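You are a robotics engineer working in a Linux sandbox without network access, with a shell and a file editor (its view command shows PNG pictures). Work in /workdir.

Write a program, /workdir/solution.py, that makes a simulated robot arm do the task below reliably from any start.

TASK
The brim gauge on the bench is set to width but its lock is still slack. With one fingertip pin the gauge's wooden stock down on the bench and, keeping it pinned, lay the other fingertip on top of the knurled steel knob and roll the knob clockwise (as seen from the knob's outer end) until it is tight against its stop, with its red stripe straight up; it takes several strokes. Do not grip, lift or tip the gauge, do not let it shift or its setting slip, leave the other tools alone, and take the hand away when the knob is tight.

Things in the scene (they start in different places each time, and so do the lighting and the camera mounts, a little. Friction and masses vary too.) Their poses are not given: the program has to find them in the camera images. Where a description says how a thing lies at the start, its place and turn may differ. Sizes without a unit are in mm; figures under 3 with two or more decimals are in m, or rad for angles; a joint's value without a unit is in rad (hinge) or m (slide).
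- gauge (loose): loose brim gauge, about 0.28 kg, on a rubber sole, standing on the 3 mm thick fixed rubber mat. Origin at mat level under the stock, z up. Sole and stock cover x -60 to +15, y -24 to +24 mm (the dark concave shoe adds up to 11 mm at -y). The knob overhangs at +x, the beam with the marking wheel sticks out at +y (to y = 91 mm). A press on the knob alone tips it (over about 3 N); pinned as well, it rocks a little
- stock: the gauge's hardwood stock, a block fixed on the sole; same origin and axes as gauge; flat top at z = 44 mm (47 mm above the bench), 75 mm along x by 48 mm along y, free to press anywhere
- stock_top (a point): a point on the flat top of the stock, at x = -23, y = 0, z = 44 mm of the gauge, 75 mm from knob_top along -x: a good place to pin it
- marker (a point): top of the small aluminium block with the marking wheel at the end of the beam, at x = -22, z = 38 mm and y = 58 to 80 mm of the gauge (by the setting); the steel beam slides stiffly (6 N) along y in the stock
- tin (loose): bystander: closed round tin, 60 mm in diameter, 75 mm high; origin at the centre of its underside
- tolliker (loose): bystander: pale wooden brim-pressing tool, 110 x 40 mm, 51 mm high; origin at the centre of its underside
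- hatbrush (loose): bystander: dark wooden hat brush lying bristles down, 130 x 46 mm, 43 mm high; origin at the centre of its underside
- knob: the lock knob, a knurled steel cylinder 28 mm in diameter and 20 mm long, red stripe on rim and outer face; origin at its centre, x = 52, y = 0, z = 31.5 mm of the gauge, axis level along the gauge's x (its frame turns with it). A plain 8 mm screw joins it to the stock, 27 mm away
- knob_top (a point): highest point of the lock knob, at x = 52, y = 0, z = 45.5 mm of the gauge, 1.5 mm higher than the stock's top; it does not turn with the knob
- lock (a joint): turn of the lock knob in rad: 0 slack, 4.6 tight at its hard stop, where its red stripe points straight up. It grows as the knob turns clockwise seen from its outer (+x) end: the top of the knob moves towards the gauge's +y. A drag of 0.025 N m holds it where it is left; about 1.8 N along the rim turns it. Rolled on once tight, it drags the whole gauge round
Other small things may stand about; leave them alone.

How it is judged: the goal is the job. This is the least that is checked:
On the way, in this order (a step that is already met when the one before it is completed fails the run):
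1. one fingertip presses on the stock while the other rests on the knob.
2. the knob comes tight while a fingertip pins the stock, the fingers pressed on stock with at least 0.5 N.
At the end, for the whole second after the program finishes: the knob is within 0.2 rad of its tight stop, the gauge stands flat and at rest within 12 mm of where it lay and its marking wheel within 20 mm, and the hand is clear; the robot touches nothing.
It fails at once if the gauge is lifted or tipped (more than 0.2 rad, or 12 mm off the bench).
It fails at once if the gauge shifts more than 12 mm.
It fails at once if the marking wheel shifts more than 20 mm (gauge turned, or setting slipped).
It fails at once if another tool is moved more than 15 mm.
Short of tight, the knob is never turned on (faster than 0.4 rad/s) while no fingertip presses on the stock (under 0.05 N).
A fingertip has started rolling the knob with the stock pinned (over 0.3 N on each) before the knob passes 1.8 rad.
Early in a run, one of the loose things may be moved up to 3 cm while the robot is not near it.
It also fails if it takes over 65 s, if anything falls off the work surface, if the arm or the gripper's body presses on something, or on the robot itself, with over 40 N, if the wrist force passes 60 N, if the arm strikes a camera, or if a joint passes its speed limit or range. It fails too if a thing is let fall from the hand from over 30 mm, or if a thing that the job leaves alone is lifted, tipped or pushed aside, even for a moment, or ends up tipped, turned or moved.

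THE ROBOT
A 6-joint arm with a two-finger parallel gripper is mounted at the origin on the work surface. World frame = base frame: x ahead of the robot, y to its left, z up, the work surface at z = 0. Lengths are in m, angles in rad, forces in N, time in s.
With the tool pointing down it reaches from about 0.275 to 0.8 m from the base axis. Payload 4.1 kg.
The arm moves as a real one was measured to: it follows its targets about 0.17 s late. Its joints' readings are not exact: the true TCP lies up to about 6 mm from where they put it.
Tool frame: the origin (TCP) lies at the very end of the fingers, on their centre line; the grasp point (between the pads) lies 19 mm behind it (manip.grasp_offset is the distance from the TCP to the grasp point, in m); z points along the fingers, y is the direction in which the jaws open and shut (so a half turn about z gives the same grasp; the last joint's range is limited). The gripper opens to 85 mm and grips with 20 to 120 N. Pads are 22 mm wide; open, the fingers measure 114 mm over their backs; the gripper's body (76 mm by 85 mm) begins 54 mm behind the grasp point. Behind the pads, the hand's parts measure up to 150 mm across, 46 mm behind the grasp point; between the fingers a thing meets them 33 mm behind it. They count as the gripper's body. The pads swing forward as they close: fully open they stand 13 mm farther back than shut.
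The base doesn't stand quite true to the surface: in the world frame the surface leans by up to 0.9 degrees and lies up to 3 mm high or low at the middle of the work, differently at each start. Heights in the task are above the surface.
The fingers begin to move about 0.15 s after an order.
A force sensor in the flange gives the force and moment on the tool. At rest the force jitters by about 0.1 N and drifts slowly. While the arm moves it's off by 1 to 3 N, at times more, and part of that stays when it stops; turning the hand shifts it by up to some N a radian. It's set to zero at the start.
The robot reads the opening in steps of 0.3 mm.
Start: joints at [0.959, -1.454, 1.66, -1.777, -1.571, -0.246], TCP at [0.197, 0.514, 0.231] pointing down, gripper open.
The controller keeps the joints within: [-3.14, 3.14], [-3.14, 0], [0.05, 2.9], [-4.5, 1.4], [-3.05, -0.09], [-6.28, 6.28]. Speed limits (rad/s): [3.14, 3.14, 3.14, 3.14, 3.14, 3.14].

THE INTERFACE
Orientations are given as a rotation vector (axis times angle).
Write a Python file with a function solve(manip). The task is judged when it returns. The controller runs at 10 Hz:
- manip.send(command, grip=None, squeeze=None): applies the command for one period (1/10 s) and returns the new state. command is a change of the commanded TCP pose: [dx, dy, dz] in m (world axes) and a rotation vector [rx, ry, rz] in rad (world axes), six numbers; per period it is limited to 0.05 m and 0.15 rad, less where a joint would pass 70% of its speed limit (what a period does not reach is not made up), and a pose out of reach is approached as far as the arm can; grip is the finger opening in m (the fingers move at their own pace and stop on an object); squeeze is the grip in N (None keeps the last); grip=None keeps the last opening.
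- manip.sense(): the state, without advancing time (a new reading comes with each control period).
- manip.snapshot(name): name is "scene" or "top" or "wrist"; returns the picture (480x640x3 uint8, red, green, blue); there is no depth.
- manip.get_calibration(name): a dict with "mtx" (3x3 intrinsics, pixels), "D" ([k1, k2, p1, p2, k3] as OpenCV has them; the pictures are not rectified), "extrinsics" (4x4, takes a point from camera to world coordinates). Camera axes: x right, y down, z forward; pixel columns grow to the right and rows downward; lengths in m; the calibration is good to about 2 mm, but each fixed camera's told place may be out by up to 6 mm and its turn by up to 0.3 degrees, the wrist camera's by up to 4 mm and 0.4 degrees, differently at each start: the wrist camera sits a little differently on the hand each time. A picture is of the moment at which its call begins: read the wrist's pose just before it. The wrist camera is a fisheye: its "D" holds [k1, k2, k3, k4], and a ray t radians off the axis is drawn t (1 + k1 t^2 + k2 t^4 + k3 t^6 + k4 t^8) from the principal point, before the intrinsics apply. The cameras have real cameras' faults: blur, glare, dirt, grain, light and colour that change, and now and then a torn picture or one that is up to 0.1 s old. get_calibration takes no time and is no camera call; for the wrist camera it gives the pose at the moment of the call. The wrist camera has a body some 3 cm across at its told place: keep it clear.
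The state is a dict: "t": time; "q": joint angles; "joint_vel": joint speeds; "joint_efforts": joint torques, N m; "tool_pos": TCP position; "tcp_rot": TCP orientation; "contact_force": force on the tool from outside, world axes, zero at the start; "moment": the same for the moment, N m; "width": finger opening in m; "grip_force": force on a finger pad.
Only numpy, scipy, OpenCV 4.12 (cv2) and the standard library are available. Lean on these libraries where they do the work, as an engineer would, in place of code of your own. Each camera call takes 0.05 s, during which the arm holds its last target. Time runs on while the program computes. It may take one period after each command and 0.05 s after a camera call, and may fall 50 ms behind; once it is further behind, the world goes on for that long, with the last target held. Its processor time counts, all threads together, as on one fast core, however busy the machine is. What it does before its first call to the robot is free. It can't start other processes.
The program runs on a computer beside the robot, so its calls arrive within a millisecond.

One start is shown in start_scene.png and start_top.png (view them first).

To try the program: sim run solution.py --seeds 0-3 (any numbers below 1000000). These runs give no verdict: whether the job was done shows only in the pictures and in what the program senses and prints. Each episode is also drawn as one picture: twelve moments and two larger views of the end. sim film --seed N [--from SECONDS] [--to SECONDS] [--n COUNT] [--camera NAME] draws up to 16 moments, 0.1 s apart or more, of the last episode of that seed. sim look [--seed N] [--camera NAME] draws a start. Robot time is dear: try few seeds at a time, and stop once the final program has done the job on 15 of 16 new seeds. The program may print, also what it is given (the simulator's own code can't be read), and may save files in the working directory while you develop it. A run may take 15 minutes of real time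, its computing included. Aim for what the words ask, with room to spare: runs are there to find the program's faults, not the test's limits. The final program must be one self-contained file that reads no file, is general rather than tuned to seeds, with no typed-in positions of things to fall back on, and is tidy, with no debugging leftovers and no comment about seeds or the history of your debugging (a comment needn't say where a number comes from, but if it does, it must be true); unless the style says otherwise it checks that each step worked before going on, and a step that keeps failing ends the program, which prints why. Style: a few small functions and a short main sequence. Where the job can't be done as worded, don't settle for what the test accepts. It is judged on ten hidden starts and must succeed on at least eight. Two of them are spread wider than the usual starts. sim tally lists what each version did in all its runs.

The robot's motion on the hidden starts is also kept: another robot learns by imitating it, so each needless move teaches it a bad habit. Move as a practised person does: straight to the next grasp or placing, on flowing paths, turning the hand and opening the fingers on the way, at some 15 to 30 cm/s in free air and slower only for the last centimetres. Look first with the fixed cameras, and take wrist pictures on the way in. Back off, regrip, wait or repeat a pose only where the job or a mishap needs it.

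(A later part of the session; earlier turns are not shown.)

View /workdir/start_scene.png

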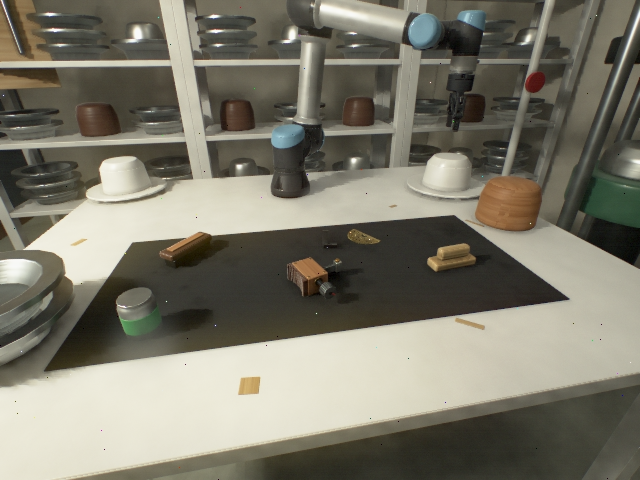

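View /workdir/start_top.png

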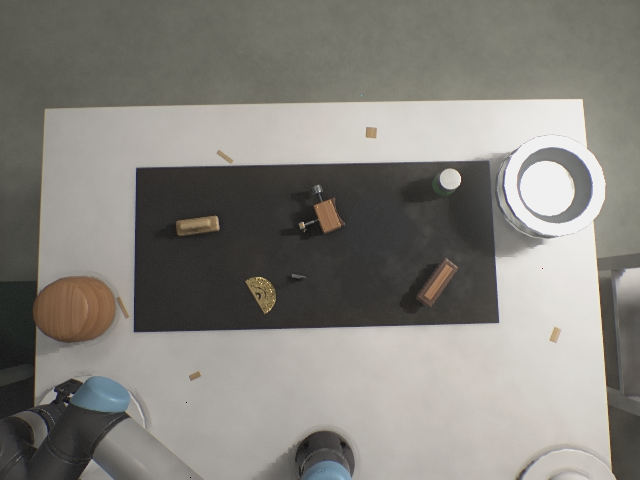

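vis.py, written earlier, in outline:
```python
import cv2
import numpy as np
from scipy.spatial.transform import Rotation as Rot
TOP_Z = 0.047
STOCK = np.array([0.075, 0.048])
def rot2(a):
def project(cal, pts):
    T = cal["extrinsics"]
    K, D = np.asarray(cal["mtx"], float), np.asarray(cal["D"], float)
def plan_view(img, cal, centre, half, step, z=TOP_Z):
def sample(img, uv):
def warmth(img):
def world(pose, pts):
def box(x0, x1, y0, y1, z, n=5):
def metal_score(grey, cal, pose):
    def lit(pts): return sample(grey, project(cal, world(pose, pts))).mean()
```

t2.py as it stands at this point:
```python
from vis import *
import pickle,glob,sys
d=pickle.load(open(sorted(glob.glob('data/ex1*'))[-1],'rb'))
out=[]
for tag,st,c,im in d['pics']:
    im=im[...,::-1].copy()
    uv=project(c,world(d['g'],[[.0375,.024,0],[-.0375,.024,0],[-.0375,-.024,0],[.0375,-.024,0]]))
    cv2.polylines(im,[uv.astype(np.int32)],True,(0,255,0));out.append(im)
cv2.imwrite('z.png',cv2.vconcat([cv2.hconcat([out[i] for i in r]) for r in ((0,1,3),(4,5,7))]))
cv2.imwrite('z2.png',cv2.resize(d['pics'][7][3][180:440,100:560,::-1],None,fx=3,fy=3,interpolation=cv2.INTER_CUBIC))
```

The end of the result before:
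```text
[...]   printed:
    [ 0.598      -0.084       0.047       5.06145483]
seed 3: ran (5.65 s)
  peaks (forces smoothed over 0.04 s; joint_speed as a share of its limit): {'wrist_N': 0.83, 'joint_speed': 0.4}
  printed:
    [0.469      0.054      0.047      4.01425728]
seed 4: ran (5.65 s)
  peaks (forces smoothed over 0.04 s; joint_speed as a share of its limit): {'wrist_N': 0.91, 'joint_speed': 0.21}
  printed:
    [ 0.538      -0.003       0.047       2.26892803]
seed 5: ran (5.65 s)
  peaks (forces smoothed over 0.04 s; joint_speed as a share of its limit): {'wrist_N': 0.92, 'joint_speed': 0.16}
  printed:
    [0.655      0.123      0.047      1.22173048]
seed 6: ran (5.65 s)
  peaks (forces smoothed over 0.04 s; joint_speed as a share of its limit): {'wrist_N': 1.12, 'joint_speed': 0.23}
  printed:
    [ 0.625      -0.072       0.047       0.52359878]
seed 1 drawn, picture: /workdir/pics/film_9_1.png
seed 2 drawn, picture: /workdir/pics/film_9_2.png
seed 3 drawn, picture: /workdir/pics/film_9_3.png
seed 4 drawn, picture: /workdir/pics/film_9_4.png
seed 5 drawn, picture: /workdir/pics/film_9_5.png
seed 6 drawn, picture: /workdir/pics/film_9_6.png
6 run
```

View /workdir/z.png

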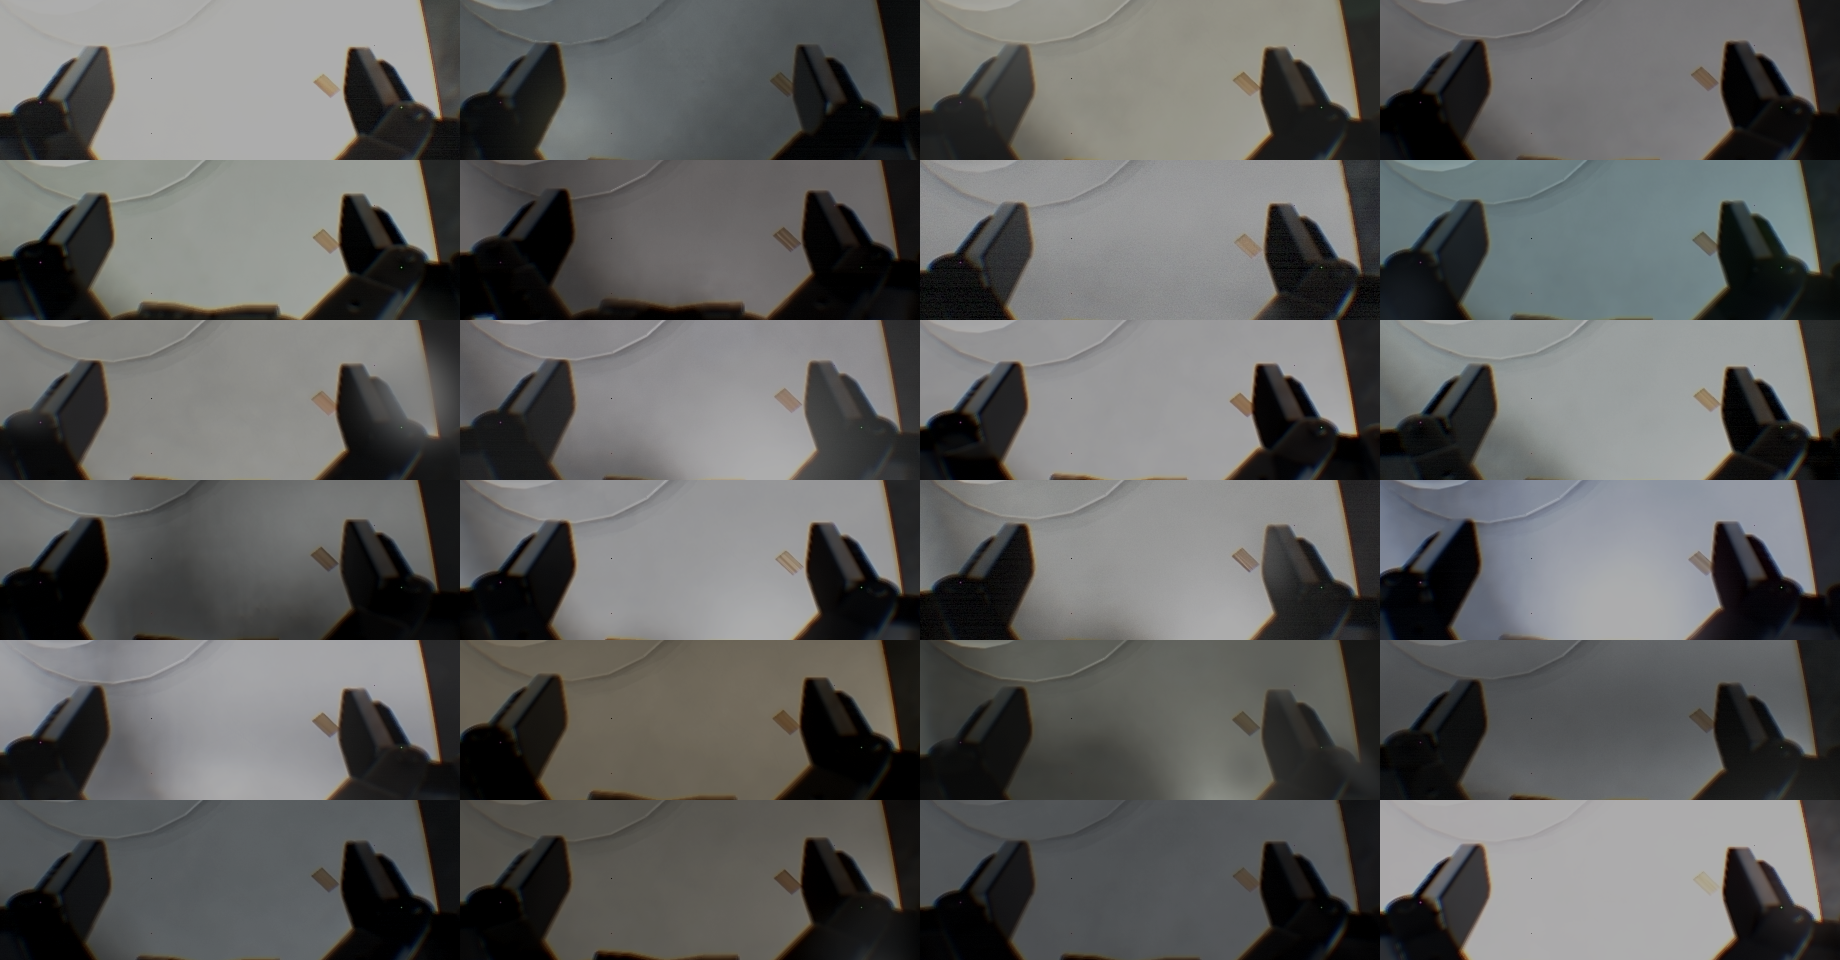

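```bash
cd /workdir; cat > t2.py <<'E'
from vis import *
import pickle,glob,sys
rows=[]
for f in sorted(glob.glob('data/ex2*')):
  d=pickle.load(open(f,'rb'))
  out=[]
  for tag,st,c,im in d['pics']:
    im=im[...,::-1].copy()
    uv=project(c,world(d['g'],[[.0375,.024,0],[-.0375,.024,0],[-.0375,-.024,0],[.0375,-.024,0]]))
    cv2.polylines(im,[uv.astype(np.int32)],True,(0,255,0));out.append(im[110:420,130:600])
  rows.append(cv2.hconcat([out[i] for i in (1,2,4,5)]))
cv2.imwrite('z.png',cv2.vconcat(rows))
d=pickle.load(open(sorted(glob.glob('data/cap*'))[0],'rb'));c,im=d['wrist'];s=d['s']
R=Rot.from_rotvec(s['tcp_rot'])
T=c['extrinsics'];print(R.inv().apply(T[:3,3]-s['tool_pos']),R.inv().as_matrix()@T[:3,:3])
im=cv2.resize(im[280:420,80:540,::-1],None,fx=4,fy=4,interpolation=cv2.INTER_CUBIC)
im=cv2.convertScaleAbs(im,alpha=2)
for sg in(1,-1):
  P=[[.011,sg*.0502,-.013-.01],[.011,sg*.0502,-.013],[.011,sg*.0427,-.013],[-.011,sg*.0427,-.013],[-.011,sg*.0427,-.013-.0375]]
  uv=project(c,R.apply(P)+s['tool_pos']);print(uv)
  cv2.polylines(im,[((uv-[80,280]+.5)*4).astype(np.int32)],False,(0,255,0))
cv2.imwrite('z2.png',im)
E
python3 t2.py
```

View /workdir/z.png

View /workdir/z2.png

```text
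[ 0.07425863  0.00957187 -0.14220996] [[ 1.14152229e-04 -9.55506730e-01 -2.94969279e-01]
 [ 9.99999584e-01 -1.57721615e-04  8.97911293e-04]
 [-9.04483314e-04 -2.94969259e-01  9.55506315e-01]]
[[442.28731738 316.04691744]
 [434.86588469 303.04090578]
 [414.33100803 303.60333274]
 [408.60057406 356.44853686]
 [430.93987068 422.90672197]]
[[143.76780099 313.65850823]
 [153.74072981 301.28209673]
 [172.68848101 302.04918924]
 [181.11845449 353.93079332]
 [148.61281653 416.97390167]]
```

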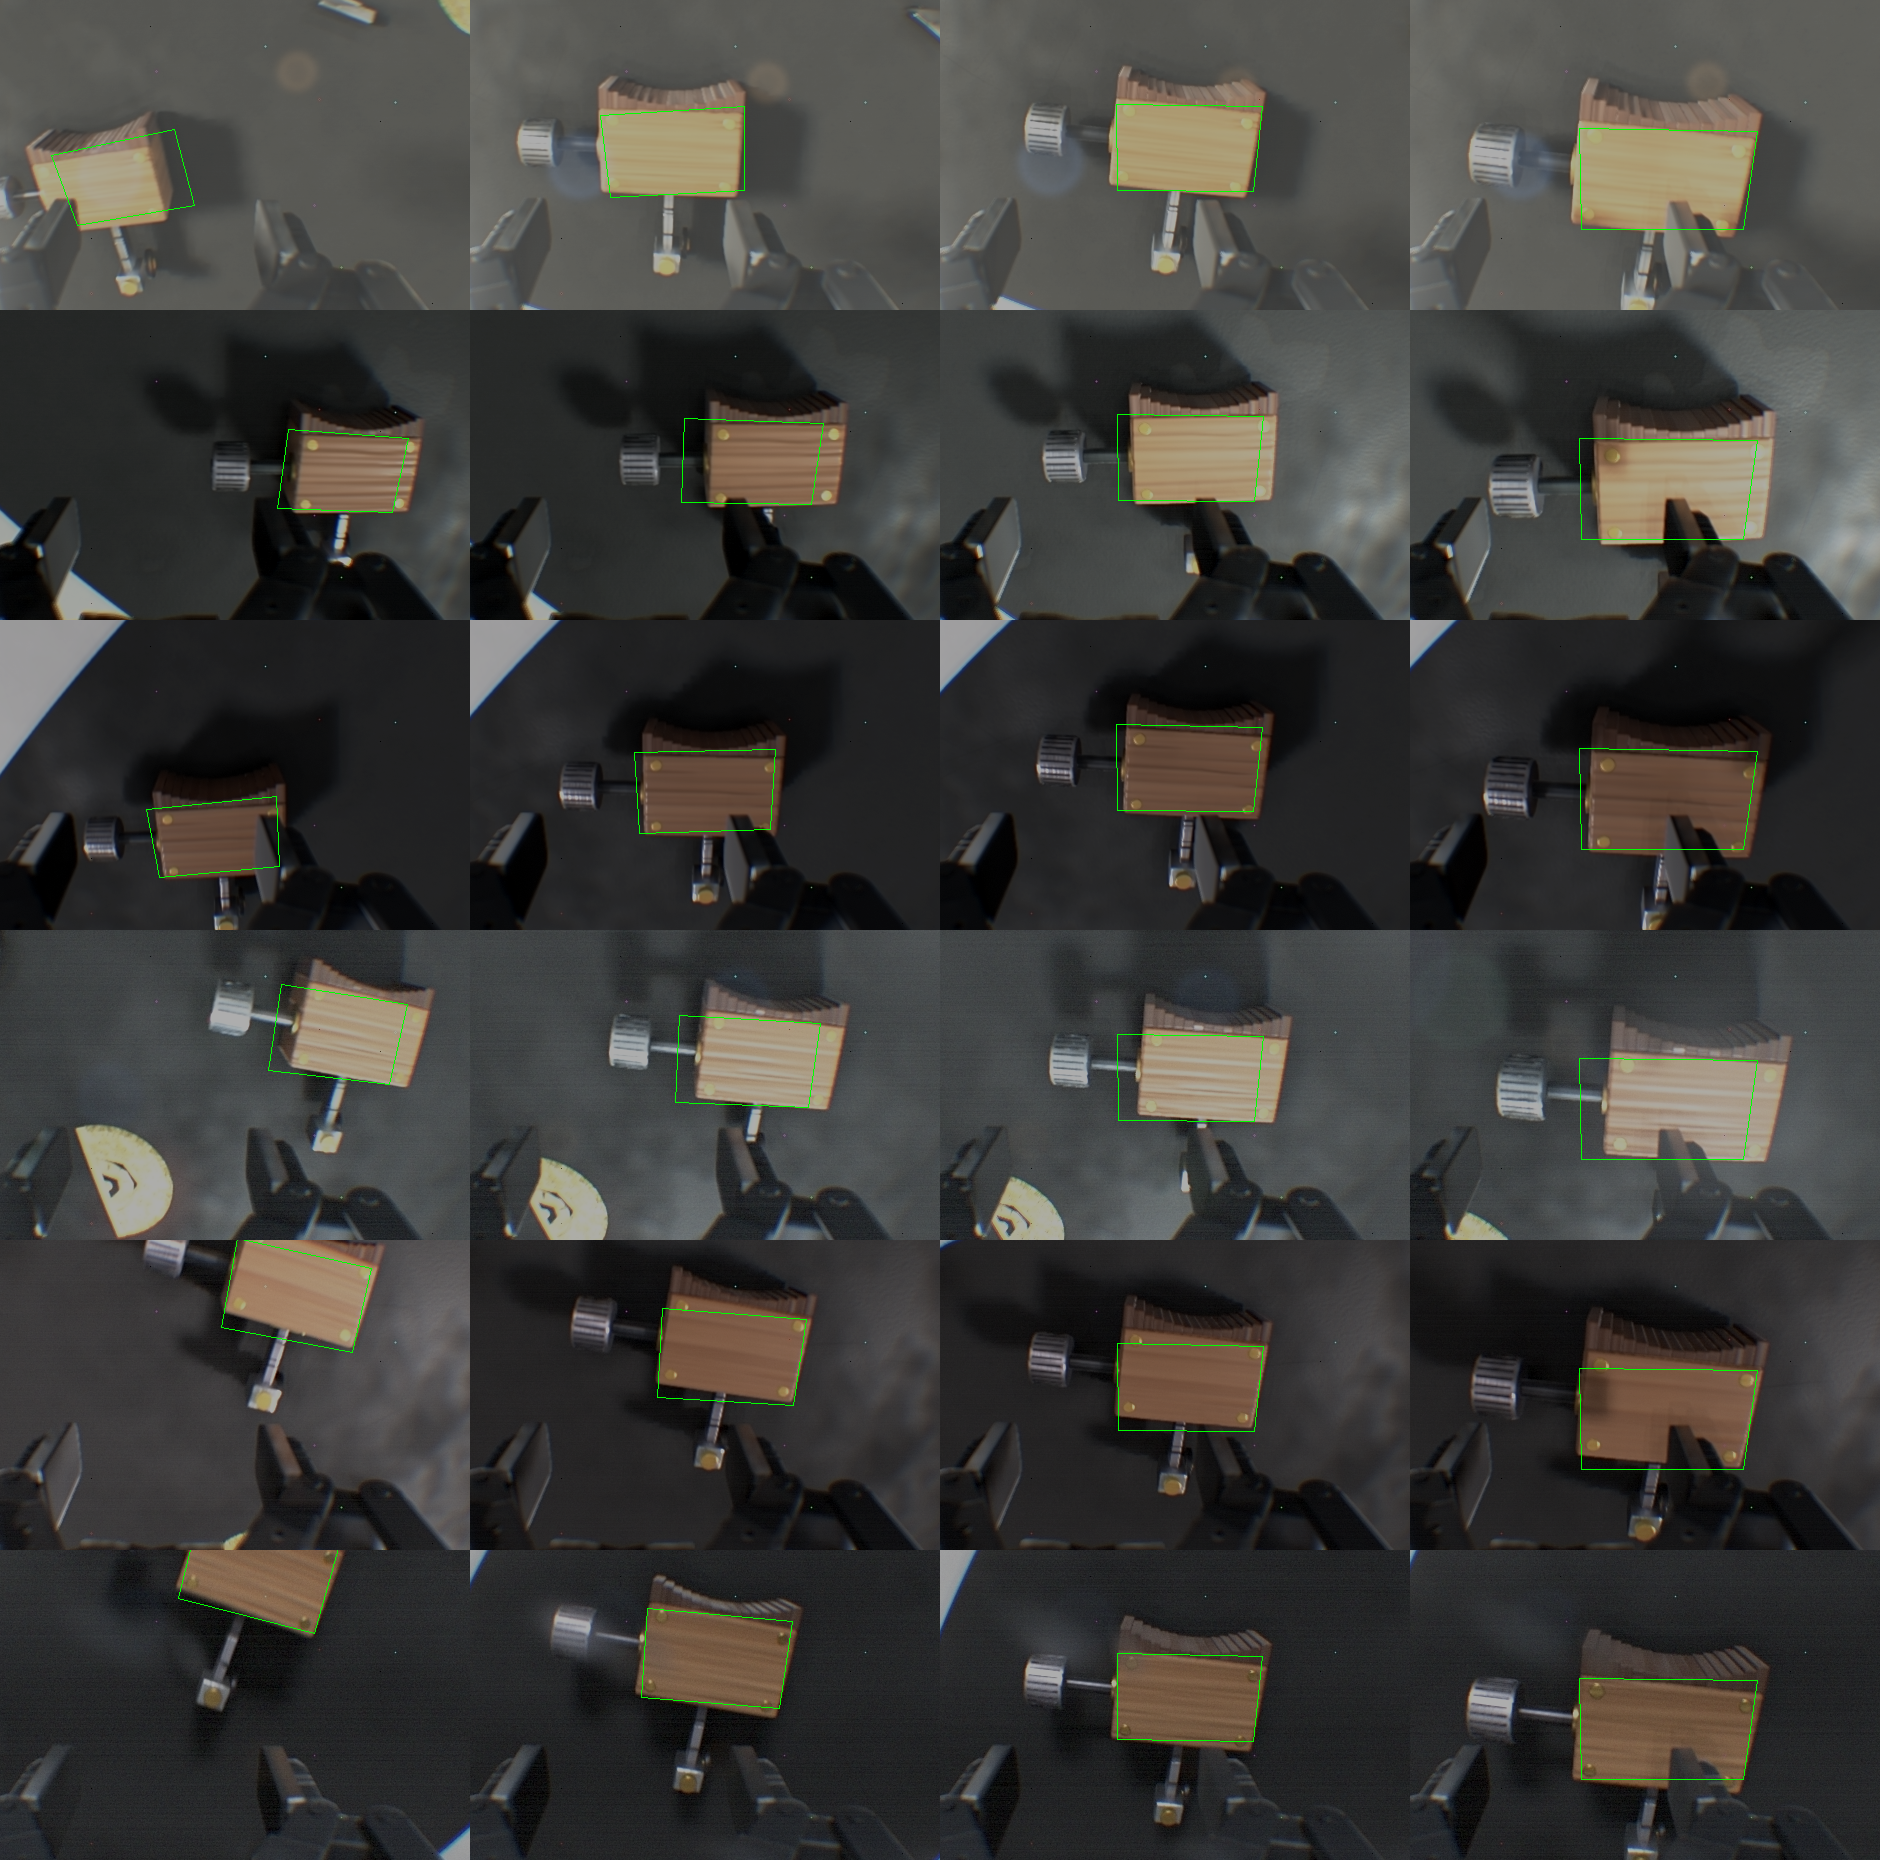

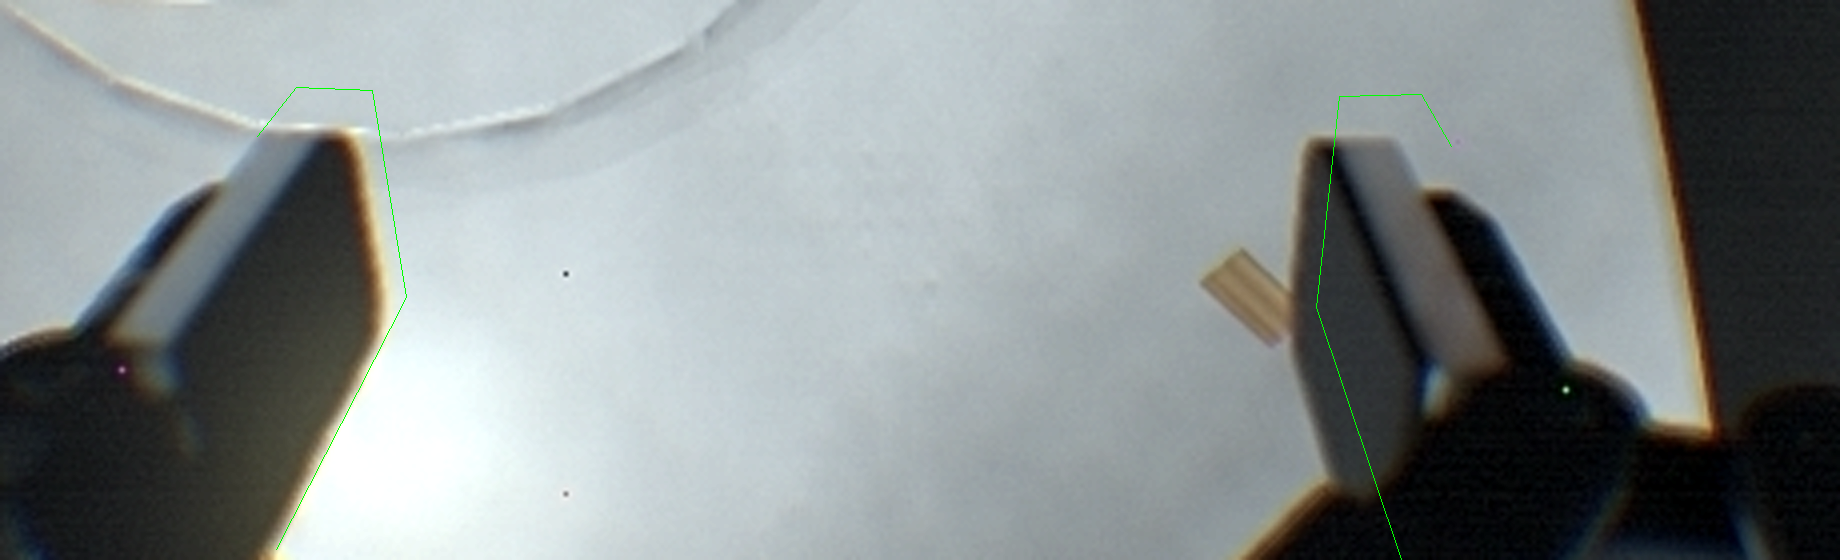

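```bash
cd /workdir; cat >> vis.py <<'E'

import itertools
KNOB = np.array([0.0745, 0, -0.0125]); KNOB_R = 0.014

def pieces(path, n):
    """Cut a polyline into short edges: (count, 2 ends, xyz)."""
    path = np.asarray(path, float)
    pts = np.concatenate([np.linspace(a, b, n + 1)[:-1] for a, b in zip(path, path[1:])] + [path[-1:]])
    return np.stack([pts[:-1], pts[1:]], 1)

def slopes(img, blur):
    level = np.sqrt(cv2.GaussianBlur(img[..., :2].mean(-1, dtype=np.float32), (0, 0), blur) + 8)
    g = cv2.merge([cv2.Sobel(level, -1, 1, 0), cv2.Sobel(level, -1, 0, 1)]) * blur
    return g / (cv2.magnitude(g[..., 0].copy(), g[..., 1].copy()) + 1.5)[..., None]

def align(img, draw, guess, stages):
    """draw(params) gives the edges' ends in pixels, bright side on their right."""
    p = np.array(guess, float)
    for blur, spans, counts in stages:
        ends = draw(p)
        mid, along = ends.mean(1), ends[:, 1] - ends[:, 0]
        normal = (along[:, ::-1] * [-1, 1] / np.linalg.norm(along, axis=1)[:, None]).astype(np.float32)
        jac = np.array([(draw(p + d).mean(1) - mid).ravel() for d in 1e-4 * np.eye(len(p))]) / 1e-4
        grid = np.stack(np.meshgrid(*[np.linspace(-s, s, n) for s, n in zip(spans, counts)]), -1).reshape(-1, len(p))
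        uv = (grid.astype(np.float32) @ jac.astype(np.float32) + mid.ravel().astype(np.float32)).reshape(len(grid), -1, 2)
        score = sample(slopes(img, blur), uv).reshape(len(grid), -1) @ normal.ravel() / len(mid)
        p += grid[score.argmax()]
    return p, score.max()

def finger_outline(width, back=0.013):
    out = []
    for side in (1, -1):
        inner, outer = side * width / 2, side * (width / 2 + 0.0075)
        path = [[.011, outer, -back - .008], [.011, outer, -back], [.011, inner, -back], [-.011, inner, -back], [-.011, inner, -back - .015]]
        out.append(pieces(path[::side], 6))
    return np.concatenate(out)

def shifted(cal, d):
    T = np.array(cal["extrinsics"]); T[:3, 3] += d
    return dict(cal, extrinsics=T)

def mount_error(img, cal, s):
    R = Rot.from_rotvec(s["tcp_rot"]).as_matrix()
    edges = finger_outline(s["width"]) @ R.T + s["tool_pos"]
    return align(img, lambda d: project(shifted(cal, R @ d), edges), np.zeros(3),
                 [(2, (.009, .009, .006), (19, 19, 5)), (1.2, (.0015, .0015, .003), (13, 13, 9))])

def rim(x, angles):
    """angle from straight up, toward +y"""
    return KNOB + np.column_stack([np.full(len(angles), x), KNOB_R * np.sin(angles), KNOB_R * np.cos(angles)])

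def gauge_outline():
    x, y = STOCK / 2
    stock = pieces([[x, y, 0], [x, -y, 0], [-x, -y, 0], [-x, y, 0], [x, y, 0]], 14)
    arc = np.linspace(1.2, -1.8, 10)
    knob = pieces(np.vstack([rim(.01, arc), rim(.0033, arc[-1:]),rim(-.0033, arc[-1:]), rim(-.01, arc[::-1]), rim(-.0033, arc[:1]), rim(.0033, arc[:1]), rim(.01, arc[:1])]), 1)
    return np.concatenate([stock, knob])
OUT = gauge_outline()
WIDE = [(3, (.04, .04, 0, .25), (33, 33, 1, 11))]
FINE = [(2, (.004, .004, .009, .05), (9, 9, 7, 7)), (1.2, (.0012, .0012, .003, .015), (7, 7, 7, 7))]
def fit_gauge(img, cal, pose, stages):
    return align(img, lambda p: project(cal, world(p, OUT)), pose, stages)
E
cat > t3.py <<'E'
from vis import *
import pickle,glob,sys,time
np.set_printoptions(precision=2,suppress=True)
d=pickle.load(open(sorted(glob.glob('data/cap*'))[0],'rb'));c,im=d['wrist'];s=d['s']
for i in range(24):
    im=cv2.imread(f'looks/wrist_{i}.png')[...,::-1].copy()
    t=time.process_time();p,sc=mount_error(im,c,s);print(i,p*1e3,round(sc,2),round(time.process_time()-t,3))
rows=[]
for f in sorted(glob.glob('data/ex[12]*')):
  d=pickle.load(open(f,'rb'))
  out=[]
  if 'ex2' in f: tag,st,c,im=d['pics'][0]; me,sc=mount_error(im,c,st); print('mount',me*1e3); idx=(2,3,4,5)
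  else: me=np.zeros(3); idx=(2,3,4,5)
  for i in idx:
    tag,st,c,im=d['pics'][i]
    c=shifted(c,Rot.from_rotvec(st['tcp_rot']).apply(me))
    t=time.process_time();p,sc=fit_gauge(im,c,d['g']+[.015,-.015,0,.05],WIDE+FINE);print(tag,(p-d['g'])*1e3,round(sc,2),round(time.process_time()-t,3))
    im=im[...,::-1].copy()
    for e in project(c,world(p,OUT)): cv2.circle(im,tuple(np.round(e.mean(0)).astype(int)),1,(0,255,0),-1)
    out.append(im[130:370,150:580])
  rows.append(cv2.hconcat(out))
cv2.imwrite('z.png',cv2.vconcat(rows))
E
OMP_NUM_THREADS=1 python3 t3.py
```

View /workdir/z.png

```text
0 [ 3.75 -1.5   3.75] 0.81 0.027
1 [3.25 2.5  2.25] 0.76 0.026
2 [ 4.75 -0.75  0.75] 0.79 0.025
3 [ 1.25 -0.25  3.75] 0.83 0.025
4 [ 1.   -0.25 -0.75] 0.84 0.025
5 [-1.25 -1.    0.  ] 0.8 0.024
6 [ 1.5  -1.5   5.25] 0.82 0.024
7 [1.75 1.   3.  ] 0.82 0.024
8 [2.75 1.25 2.25] 0.82 0.024
9 [ 1.5  -1.75  3.  ] 0.81 0.023
10 [4.   2.25 0.  ] 0.85 0.024
11 [ 4.75 -1.25  0.75] 0.84 0.024
12 [0.25 0.25 4.5 ] 0.83 0.024
13 [ 1.75 -2.25  3.75] 0.85 0.024
14 [ 3.5  -1.    2.25] 0.83 0.024
15 [1.  3.5 4.5] 0.74 0.024
16 [3.5 0.5 4.5] 0.79 0.025
17 [-0.75  0.5   4.5 ] 0.81 0.024
18 [ 4.   -0.75  4.5 ] 0.73 0.024
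19 [2.75 2.   1.5 ] 0.8 0.025
20 [ 1.5  -0.25  3.  ] 0.81 0.024
21 [ 0.25 -0.25  3.  ] 0.82 0.024
22 [ 3.   -0.75  0.75] 0.8 0.025
23 [ 2.5  -0.5   5.25] 0.82 0.025
fly [ -6.7   -5.     7.   -21.67] 0.52 0.051
fly [ -6.5   -4.6    7.   -11.67] 0.57 0.042
hover [ -6.7   -4.6    7.   -11.67] 0.57 0.042
down [ -6.6   -4.6    6.   -11.67] 0.38 0.042
mount [ 4.75 -0.75  0.75]
fly [ -3.6   -5.     0.   -98.33] 0.71 0.039
fly [ -2.7   -6.6   -1.   -88.33] 0.71 0.041
hover [ -3.2   -5.    -1.   -98.33] 0.71 0.041
hover [ -3.6   -5.     0.   -93.33] 0.64 0.041
mount [ 1.   -0.25 -0.75]
fly [  8.5  -11.1    0.    38.33] 0.66 0.042
fly [ 5.4 -5.5  2.  50. ] 0.69 0.042
hover [ 5.4 -5.5  2.  50. ] 0.69 0.042
hover [ 5.2 -5.1  2.  55. ] 0.61 0.041
mount [ 1.25 -0.25  3.75]
fly [  3.8   0.2  -5.  -15. ] 0.62 0.04
fly [  3.5    0.9   -4.   -33.33] 0.69 0.042
hover [  3.9    0.5   -5.   -33.33] 0.7 0.04
hover [  3.5    1.5   -4.   -38.33] 0.65 0.041
mount [3.25 2.5  2.25]
fly [  7.5  -12.9    0.   -66.67] 0.73 0.041
fly [  7.5 -13.1   0.  -60. ] 0.72 0.042
hover [  7.5 -12.9   0.  -60. ] 0.72 0.041
hover [  7.5 -13.1   0.  -55. ] 0.65 0.042
mount [-1.25 -1.    0.  ]
fly [  4.1  -0.2   2.  -85. ] 0.72 0.042
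fly [   5.6   -1.7    1.  -105. ] 0.72 0.04
hover [   4.5   -0.2    2.  -100. ] 0.72 0.042
hover [  4.1   0.4   2.  -85. ] 0.64 0.043
mount [ 1.5  -1.5   5.25]
fly [   3.5   -0.4    2.  -100. ] 0.73 0.04
fly [   4.6   -1.4    1.  -100. ] 0.73 0.042
hover [  4.1   -0.2    2.   -93.33] 0.74 0.042
hover [  3.6   -0.2    2.   -93.33] 0.69 0.043
```

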